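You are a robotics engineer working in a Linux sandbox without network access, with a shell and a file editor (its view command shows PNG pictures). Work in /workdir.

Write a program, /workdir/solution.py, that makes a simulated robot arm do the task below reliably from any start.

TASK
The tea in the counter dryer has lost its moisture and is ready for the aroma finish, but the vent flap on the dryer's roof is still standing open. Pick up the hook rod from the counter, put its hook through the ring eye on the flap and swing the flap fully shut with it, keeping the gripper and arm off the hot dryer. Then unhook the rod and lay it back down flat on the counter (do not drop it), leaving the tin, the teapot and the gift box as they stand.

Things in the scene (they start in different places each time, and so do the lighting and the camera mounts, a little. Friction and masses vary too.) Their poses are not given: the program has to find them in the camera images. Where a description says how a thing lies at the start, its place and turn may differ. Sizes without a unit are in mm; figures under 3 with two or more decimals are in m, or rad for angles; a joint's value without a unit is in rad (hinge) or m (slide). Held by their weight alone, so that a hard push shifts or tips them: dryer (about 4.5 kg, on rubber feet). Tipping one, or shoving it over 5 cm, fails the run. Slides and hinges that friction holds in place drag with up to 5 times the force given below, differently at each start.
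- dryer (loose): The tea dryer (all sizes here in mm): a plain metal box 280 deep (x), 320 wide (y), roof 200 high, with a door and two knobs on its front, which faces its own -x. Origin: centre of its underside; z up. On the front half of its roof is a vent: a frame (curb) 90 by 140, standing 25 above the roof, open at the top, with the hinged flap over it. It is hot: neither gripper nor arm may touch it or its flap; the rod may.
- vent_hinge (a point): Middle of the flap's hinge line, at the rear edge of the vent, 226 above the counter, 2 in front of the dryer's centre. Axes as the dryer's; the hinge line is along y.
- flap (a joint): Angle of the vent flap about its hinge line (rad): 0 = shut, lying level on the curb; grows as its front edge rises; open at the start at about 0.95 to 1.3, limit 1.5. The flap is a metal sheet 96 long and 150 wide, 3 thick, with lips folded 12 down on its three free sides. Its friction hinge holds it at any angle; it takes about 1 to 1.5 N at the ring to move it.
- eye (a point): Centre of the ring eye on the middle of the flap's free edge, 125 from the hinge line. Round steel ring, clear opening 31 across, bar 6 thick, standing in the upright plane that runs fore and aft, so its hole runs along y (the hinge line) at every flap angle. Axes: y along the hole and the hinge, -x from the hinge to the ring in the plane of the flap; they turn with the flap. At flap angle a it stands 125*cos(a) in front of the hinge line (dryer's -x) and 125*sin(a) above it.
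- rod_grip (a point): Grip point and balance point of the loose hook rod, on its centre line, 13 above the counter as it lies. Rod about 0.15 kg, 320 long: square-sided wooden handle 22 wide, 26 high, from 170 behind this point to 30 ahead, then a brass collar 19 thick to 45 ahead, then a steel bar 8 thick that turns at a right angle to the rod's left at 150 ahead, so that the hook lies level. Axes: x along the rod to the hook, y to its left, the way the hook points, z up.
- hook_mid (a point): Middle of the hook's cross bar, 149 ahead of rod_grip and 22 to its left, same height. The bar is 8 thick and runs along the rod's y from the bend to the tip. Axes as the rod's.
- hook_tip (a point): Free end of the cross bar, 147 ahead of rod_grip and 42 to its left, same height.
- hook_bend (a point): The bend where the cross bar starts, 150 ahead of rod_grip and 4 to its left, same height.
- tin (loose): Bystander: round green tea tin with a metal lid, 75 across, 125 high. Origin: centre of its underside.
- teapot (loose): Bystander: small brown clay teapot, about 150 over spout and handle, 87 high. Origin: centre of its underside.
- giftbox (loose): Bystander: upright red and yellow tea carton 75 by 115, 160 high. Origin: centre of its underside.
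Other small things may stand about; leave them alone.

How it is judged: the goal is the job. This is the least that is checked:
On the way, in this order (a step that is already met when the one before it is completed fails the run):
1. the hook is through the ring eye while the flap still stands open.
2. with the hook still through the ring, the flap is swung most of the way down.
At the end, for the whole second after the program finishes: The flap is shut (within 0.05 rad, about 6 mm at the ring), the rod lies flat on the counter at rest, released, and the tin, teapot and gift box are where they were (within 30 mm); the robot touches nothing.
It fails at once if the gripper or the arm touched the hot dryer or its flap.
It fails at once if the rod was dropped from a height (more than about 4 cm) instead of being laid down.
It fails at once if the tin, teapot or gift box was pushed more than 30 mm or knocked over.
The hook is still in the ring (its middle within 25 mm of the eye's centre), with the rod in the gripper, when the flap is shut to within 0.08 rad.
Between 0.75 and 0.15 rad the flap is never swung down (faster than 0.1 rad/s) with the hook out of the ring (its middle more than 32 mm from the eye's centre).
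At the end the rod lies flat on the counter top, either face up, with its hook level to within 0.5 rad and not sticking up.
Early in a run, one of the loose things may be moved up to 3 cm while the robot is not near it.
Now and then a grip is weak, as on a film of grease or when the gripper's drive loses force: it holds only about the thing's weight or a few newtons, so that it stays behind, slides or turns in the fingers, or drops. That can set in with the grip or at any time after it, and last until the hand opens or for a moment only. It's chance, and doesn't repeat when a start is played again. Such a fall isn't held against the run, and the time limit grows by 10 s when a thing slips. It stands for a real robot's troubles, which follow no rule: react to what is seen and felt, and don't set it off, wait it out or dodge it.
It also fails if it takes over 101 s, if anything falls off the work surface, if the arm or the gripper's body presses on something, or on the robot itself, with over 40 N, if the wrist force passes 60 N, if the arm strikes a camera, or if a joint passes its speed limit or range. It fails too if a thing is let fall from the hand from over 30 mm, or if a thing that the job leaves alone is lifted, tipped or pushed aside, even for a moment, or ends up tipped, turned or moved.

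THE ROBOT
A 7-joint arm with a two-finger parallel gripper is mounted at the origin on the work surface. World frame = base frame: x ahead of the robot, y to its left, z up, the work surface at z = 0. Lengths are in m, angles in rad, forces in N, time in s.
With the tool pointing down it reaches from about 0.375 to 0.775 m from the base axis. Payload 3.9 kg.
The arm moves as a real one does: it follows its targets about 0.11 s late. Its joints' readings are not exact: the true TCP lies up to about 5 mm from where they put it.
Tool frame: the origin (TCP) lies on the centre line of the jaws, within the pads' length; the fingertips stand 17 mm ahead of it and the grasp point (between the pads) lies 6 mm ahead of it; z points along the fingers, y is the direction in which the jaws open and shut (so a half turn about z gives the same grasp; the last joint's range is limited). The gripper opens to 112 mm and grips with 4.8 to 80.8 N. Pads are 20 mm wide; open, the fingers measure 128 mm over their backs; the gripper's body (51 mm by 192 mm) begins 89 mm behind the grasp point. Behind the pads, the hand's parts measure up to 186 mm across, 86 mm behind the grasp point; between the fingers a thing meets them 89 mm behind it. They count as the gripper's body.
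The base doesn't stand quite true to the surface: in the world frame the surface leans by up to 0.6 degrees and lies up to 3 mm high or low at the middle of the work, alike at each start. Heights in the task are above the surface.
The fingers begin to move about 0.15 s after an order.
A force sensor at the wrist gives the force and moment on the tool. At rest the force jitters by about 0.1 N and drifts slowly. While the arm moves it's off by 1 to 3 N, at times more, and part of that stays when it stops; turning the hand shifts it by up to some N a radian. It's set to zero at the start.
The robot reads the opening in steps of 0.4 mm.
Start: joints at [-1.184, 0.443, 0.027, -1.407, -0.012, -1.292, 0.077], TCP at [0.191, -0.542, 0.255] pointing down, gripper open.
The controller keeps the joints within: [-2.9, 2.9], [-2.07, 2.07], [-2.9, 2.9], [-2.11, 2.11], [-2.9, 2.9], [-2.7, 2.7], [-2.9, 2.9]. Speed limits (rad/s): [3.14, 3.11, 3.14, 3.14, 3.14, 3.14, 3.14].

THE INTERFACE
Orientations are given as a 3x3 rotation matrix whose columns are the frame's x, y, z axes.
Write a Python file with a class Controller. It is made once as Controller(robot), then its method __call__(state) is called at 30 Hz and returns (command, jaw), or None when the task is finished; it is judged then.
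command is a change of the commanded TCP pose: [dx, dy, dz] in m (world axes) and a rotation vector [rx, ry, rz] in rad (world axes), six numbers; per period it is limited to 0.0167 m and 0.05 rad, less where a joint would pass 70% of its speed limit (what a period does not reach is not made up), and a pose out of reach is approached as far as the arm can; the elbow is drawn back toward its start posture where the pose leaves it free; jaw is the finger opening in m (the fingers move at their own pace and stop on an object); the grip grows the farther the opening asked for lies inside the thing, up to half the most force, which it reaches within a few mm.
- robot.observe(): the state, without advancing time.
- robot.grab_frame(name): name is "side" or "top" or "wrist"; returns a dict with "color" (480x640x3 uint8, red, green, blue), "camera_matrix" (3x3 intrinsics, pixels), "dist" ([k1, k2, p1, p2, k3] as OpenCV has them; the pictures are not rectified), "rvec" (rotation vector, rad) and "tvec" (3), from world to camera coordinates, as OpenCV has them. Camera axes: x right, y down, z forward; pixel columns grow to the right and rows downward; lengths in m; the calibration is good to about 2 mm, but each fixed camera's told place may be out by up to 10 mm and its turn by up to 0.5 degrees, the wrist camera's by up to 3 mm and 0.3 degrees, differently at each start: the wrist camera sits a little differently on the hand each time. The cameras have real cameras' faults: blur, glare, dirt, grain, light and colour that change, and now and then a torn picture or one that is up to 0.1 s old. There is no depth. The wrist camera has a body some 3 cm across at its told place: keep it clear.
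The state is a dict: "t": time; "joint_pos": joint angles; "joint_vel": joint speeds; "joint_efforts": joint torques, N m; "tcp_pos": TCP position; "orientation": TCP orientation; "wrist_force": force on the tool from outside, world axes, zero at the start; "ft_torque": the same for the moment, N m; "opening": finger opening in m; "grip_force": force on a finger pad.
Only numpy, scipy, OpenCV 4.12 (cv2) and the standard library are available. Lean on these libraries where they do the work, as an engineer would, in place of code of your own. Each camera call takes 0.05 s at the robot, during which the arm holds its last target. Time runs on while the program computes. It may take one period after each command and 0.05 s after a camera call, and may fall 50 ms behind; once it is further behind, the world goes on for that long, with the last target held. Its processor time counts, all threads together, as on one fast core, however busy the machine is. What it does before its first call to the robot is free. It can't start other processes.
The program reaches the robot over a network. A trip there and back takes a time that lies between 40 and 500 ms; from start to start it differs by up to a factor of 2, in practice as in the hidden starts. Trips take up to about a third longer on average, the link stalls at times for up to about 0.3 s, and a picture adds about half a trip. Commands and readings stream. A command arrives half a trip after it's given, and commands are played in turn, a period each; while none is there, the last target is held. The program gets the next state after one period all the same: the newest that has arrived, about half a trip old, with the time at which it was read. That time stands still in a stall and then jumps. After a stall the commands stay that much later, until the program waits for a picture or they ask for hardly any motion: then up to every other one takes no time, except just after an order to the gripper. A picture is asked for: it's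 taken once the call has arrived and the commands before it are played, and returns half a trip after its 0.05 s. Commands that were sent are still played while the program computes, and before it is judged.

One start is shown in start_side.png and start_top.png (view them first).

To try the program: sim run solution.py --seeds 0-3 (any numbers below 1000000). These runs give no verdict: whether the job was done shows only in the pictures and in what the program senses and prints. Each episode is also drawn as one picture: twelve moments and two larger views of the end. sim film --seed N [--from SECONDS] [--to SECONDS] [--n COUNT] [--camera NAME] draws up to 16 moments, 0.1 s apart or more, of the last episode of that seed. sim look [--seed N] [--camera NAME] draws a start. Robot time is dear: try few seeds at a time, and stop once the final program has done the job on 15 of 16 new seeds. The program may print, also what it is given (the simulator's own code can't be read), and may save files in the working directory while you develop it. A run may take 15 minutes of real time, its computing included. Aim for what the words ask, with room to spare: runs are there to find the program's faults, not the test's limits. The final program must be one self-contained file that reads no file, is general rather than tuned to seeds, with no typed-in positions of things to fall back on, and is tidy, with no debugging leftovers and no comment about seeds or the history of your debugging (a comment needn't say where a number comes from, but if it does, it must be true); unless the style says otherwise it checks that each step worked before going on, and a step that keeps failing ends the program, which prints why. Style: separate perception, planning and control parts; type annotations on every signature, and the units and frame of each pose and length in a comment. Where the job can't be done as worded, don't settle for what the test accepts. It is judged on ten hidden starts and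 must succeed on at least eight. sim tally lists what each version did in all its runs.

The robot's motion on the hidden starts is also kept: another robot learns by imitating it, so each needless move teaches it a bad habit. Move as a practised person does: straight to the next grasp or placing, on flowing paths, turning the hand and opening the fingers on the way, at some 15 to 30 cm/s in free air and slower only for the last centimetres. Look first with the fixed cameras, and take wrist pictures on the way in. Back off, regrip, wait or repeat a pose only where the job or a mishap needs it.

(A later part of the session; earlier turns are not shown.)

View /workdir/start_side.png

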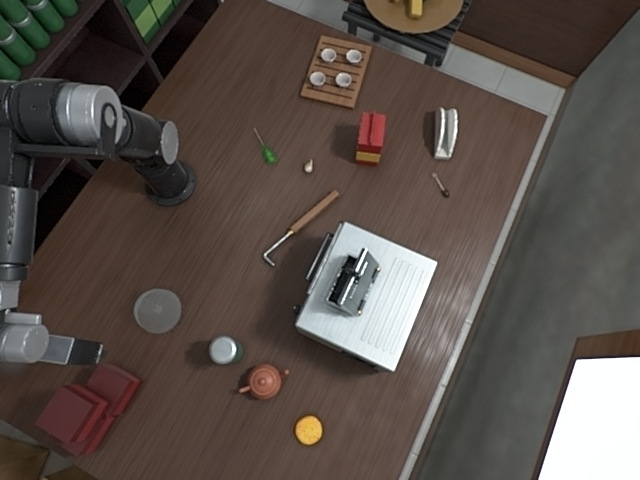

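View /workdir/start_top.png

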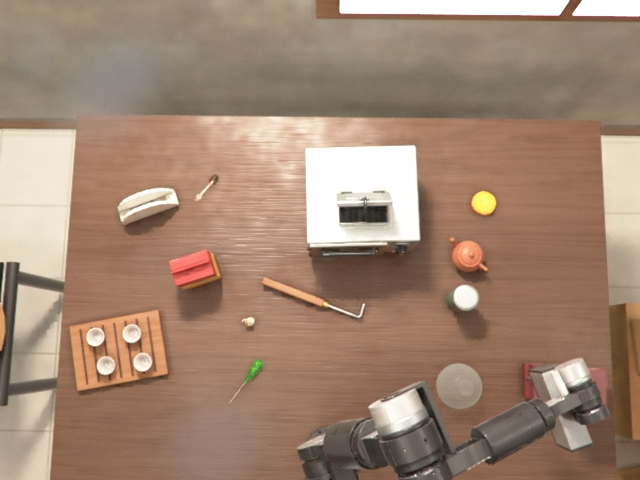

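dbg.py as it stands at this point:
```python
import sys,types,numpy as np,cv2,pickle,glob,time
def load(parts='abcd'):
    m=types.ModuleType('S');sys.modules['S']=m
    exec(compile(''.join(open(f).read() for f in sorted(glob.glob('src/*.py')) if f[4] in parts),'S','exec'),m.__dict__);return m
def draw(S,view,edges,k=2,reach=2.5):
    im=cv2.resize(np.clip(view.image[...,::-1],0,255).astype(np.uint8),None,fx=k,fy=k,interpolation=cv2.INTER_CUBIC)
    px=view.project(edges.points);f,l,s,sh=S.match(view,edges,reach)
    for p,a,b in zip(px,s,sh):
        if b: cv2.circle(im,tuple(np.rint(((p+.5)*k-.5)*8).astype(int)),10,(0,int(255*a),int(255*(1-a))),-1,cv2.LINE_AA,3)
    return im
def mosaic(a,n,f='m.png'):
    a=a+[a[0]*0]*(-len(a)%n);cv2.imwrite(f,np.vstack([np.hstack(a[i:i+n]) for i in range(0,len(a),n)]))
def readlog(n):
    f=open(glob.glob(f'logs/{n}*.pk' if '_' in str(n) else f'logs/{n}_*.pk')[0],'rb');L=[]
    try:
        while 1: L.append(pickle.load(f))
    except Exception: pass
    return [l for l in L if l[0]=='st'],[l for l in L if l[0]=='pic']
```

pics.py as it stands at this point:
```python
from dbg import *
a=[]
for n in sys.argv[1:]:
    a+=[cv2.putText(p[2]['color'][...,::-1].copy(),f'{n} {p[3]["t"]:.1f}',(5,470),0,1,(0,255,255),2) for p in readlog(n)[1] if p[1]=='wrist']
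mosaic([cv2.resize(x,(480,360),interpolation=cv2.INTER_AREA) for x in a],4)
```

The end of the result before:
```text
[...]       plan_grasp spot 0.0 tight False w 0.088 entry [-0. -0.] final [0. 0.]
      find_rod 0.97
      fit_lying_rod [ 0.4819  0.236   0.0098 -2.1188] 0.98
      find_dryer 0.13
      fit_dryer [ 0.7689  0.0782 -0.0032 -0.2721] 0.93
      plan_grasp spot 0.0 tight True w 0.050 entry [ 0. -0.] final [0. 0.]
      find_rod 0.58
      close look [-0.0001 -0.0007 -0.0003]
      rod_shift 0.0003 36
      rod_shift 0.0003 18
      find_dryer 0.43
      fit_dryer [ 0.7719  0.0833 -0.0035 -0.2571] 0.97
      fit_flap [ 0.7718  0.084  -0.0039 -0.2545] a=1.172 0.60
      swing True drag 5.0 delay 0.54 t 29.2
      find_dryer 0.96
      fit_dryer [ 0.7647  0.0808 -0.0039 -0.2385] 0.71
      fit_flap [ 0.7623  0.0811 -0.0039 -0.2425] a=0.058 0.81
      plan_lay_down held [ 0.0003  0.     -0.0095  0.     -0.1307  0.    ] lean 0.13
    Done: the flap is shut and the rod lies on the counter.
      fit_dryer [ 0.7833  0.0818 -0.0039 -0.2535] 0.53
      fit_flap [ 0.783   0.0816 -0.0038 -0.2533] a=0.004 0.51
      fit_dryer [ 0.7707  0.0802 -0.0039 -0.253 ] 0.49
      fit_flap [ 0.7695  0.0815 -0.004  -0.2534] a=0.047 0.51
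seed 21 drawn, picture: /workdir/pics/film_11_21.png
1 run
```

```bash
cd /workdir; cat > t7.py <<'E'
from dbg import *
S=load('abc');np.set_printoptions(precision=4,suppress=True,linewidth=200)
def wv(p,cs):
    v=S.View(p[2]);h=S.hand_of(v,0);v.centre+=S.axes(h)@cs;S.hide_hand(v,h,p[3]['opening']);return v,h
out=[]
for n,cs,Ds in [(6,[.0015,0,-.0021],[(.7869,0,.0005,.2191),(.7735,-.0011,-.0009,.2049)]),(4,[0,-.0022,.0004],[(.7504,-.065,-.0005,.0478),(.7521,-.0729,-.003,.0392)])]:
    v,h=wv(readlog(n)[1][1],cs)
    for D in Ds: out.append(draw(S,v,S.DRYER_EDGES.placed(S.pose(*D)),1.4))
mosaic(out,2,'m2.png')
E
python3 t7.py; python3 pics.py 6 4 5
```

View /workdir/m2.png

View /workdir/m.png

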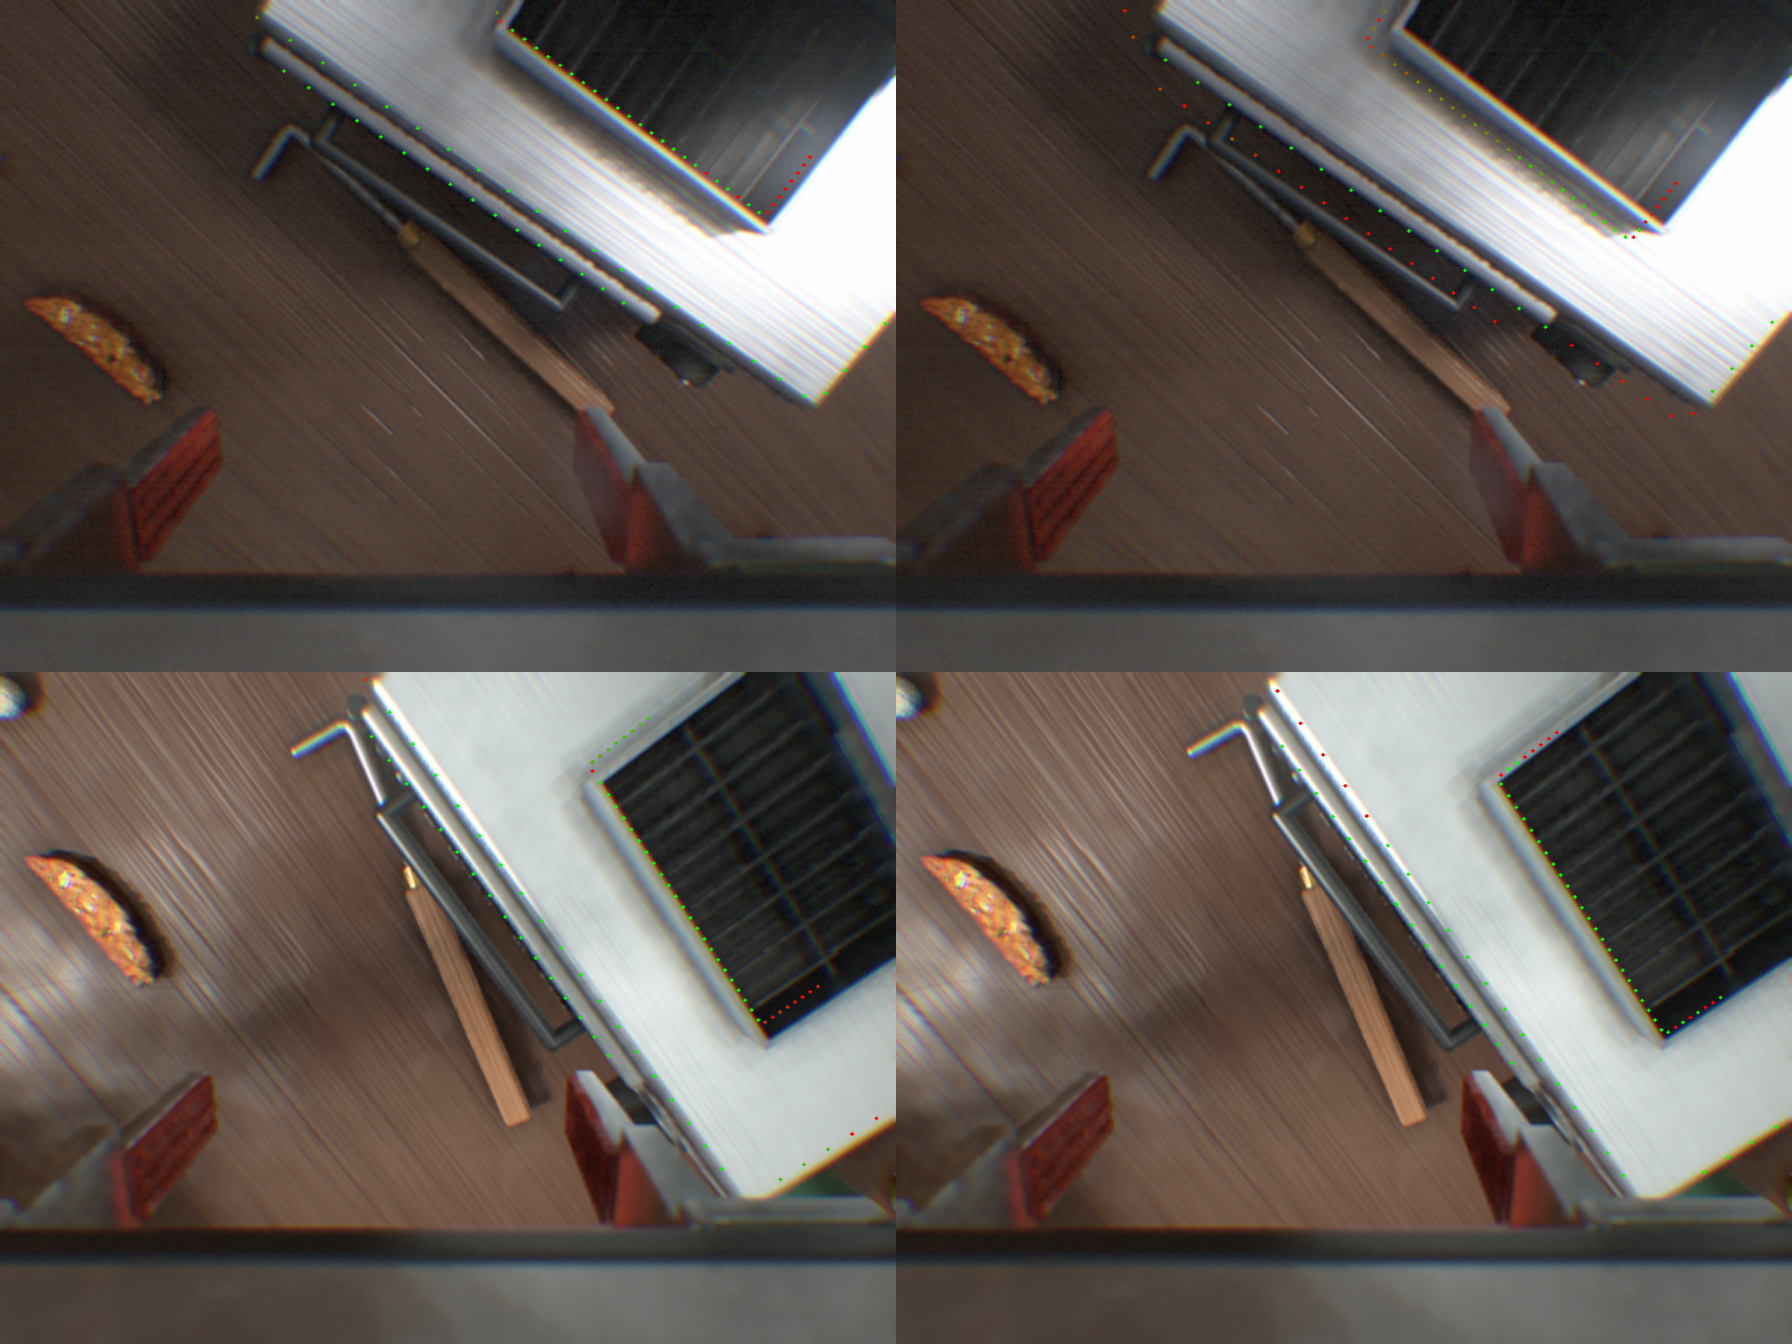

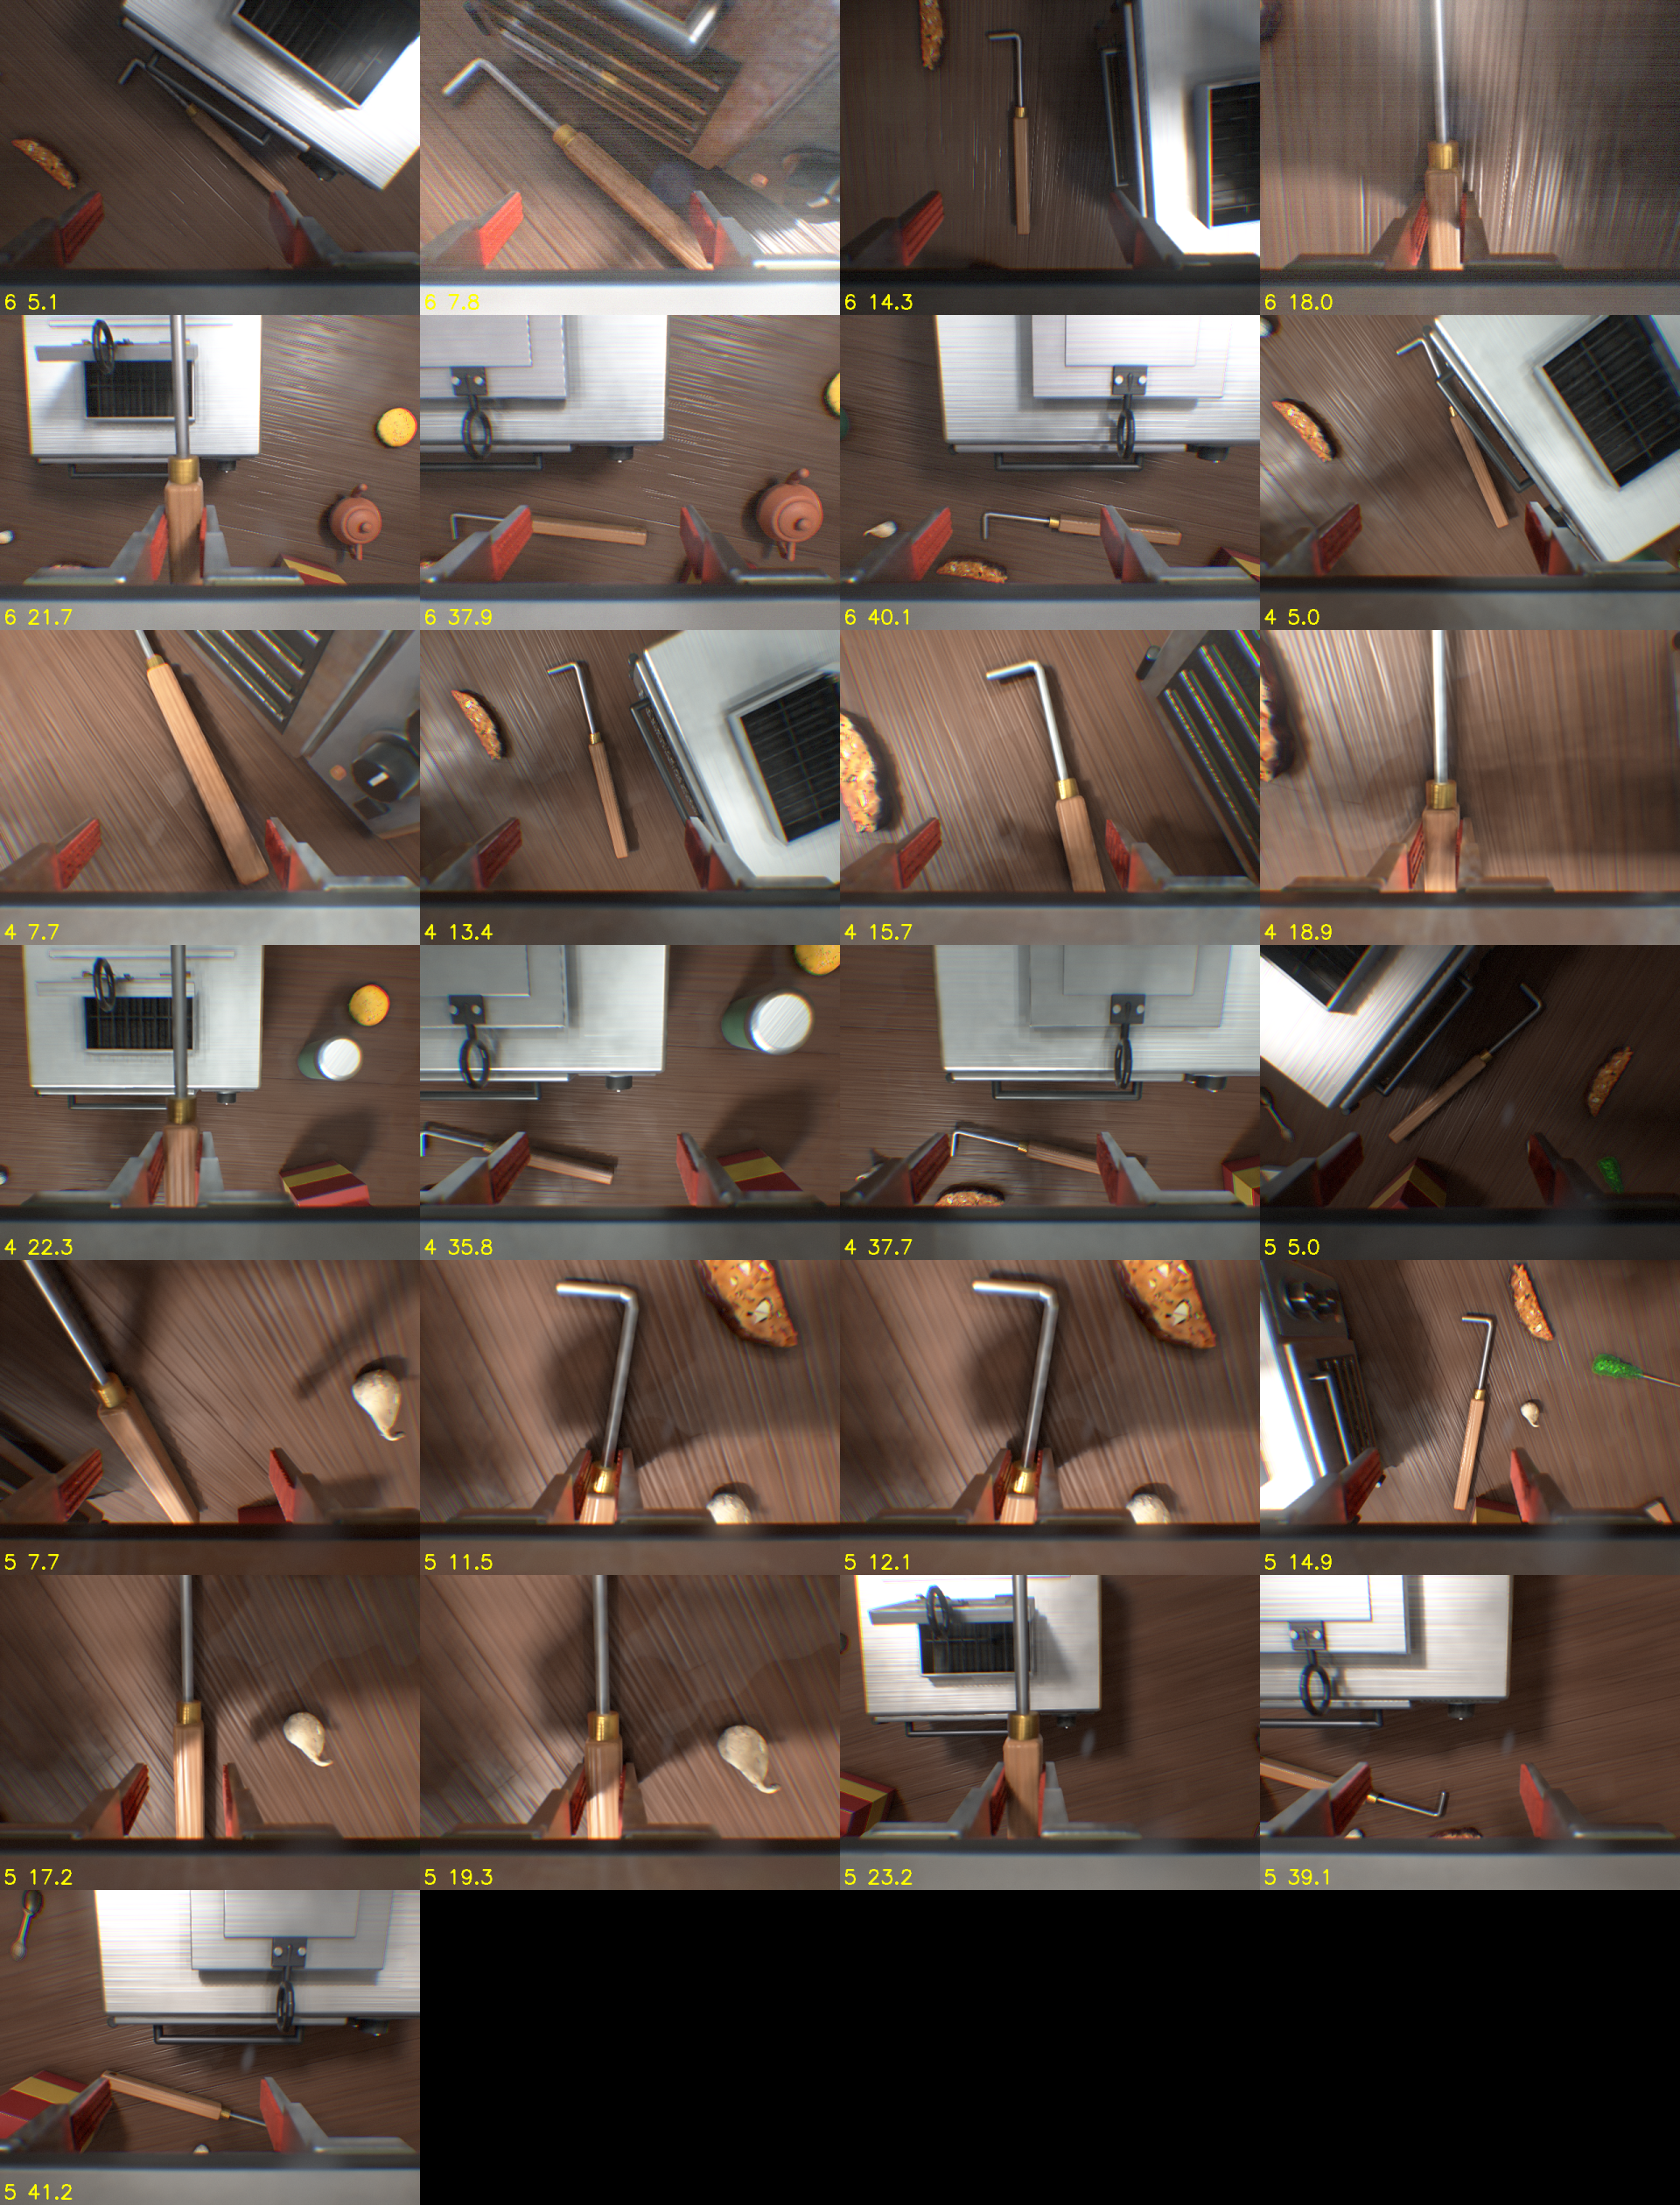

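```bash
cd /workdir; cat > when.py <<'E'
import subprocess,sys,cv2,numpy as np
rows=[]
for s in sys.argv[3:]:
    f=subprocess.run(f'sim film --seed {s} --from {sys.argv[1]} --to {sys.argv[2]} --n 16 --camera side',shell=True,capture_output=True,text=True).stdout.split()[-1]
    im=cv2.imread(f);h,w=im.shape[0]//4,im.shape[1]//4
    fr=[im[i//4*h:(i//4+1)*h,i%4*w:(i%4+1)*w] for i in range(16)]
    rows.append(np.hstack([np.vstack([b[:14,:120],np.clip(cv2.absdiff(a,b)[60:180,100:220].astype(int)*2,0,255).astype(np.uint8)]) for a,b in zip(fr,fr[1:])]))
cv2.imwrite('m.png',np.vstack(rows))
E
python3 when.py 1.5 9 14 54 21 2 1
```

View /workdir/m.png

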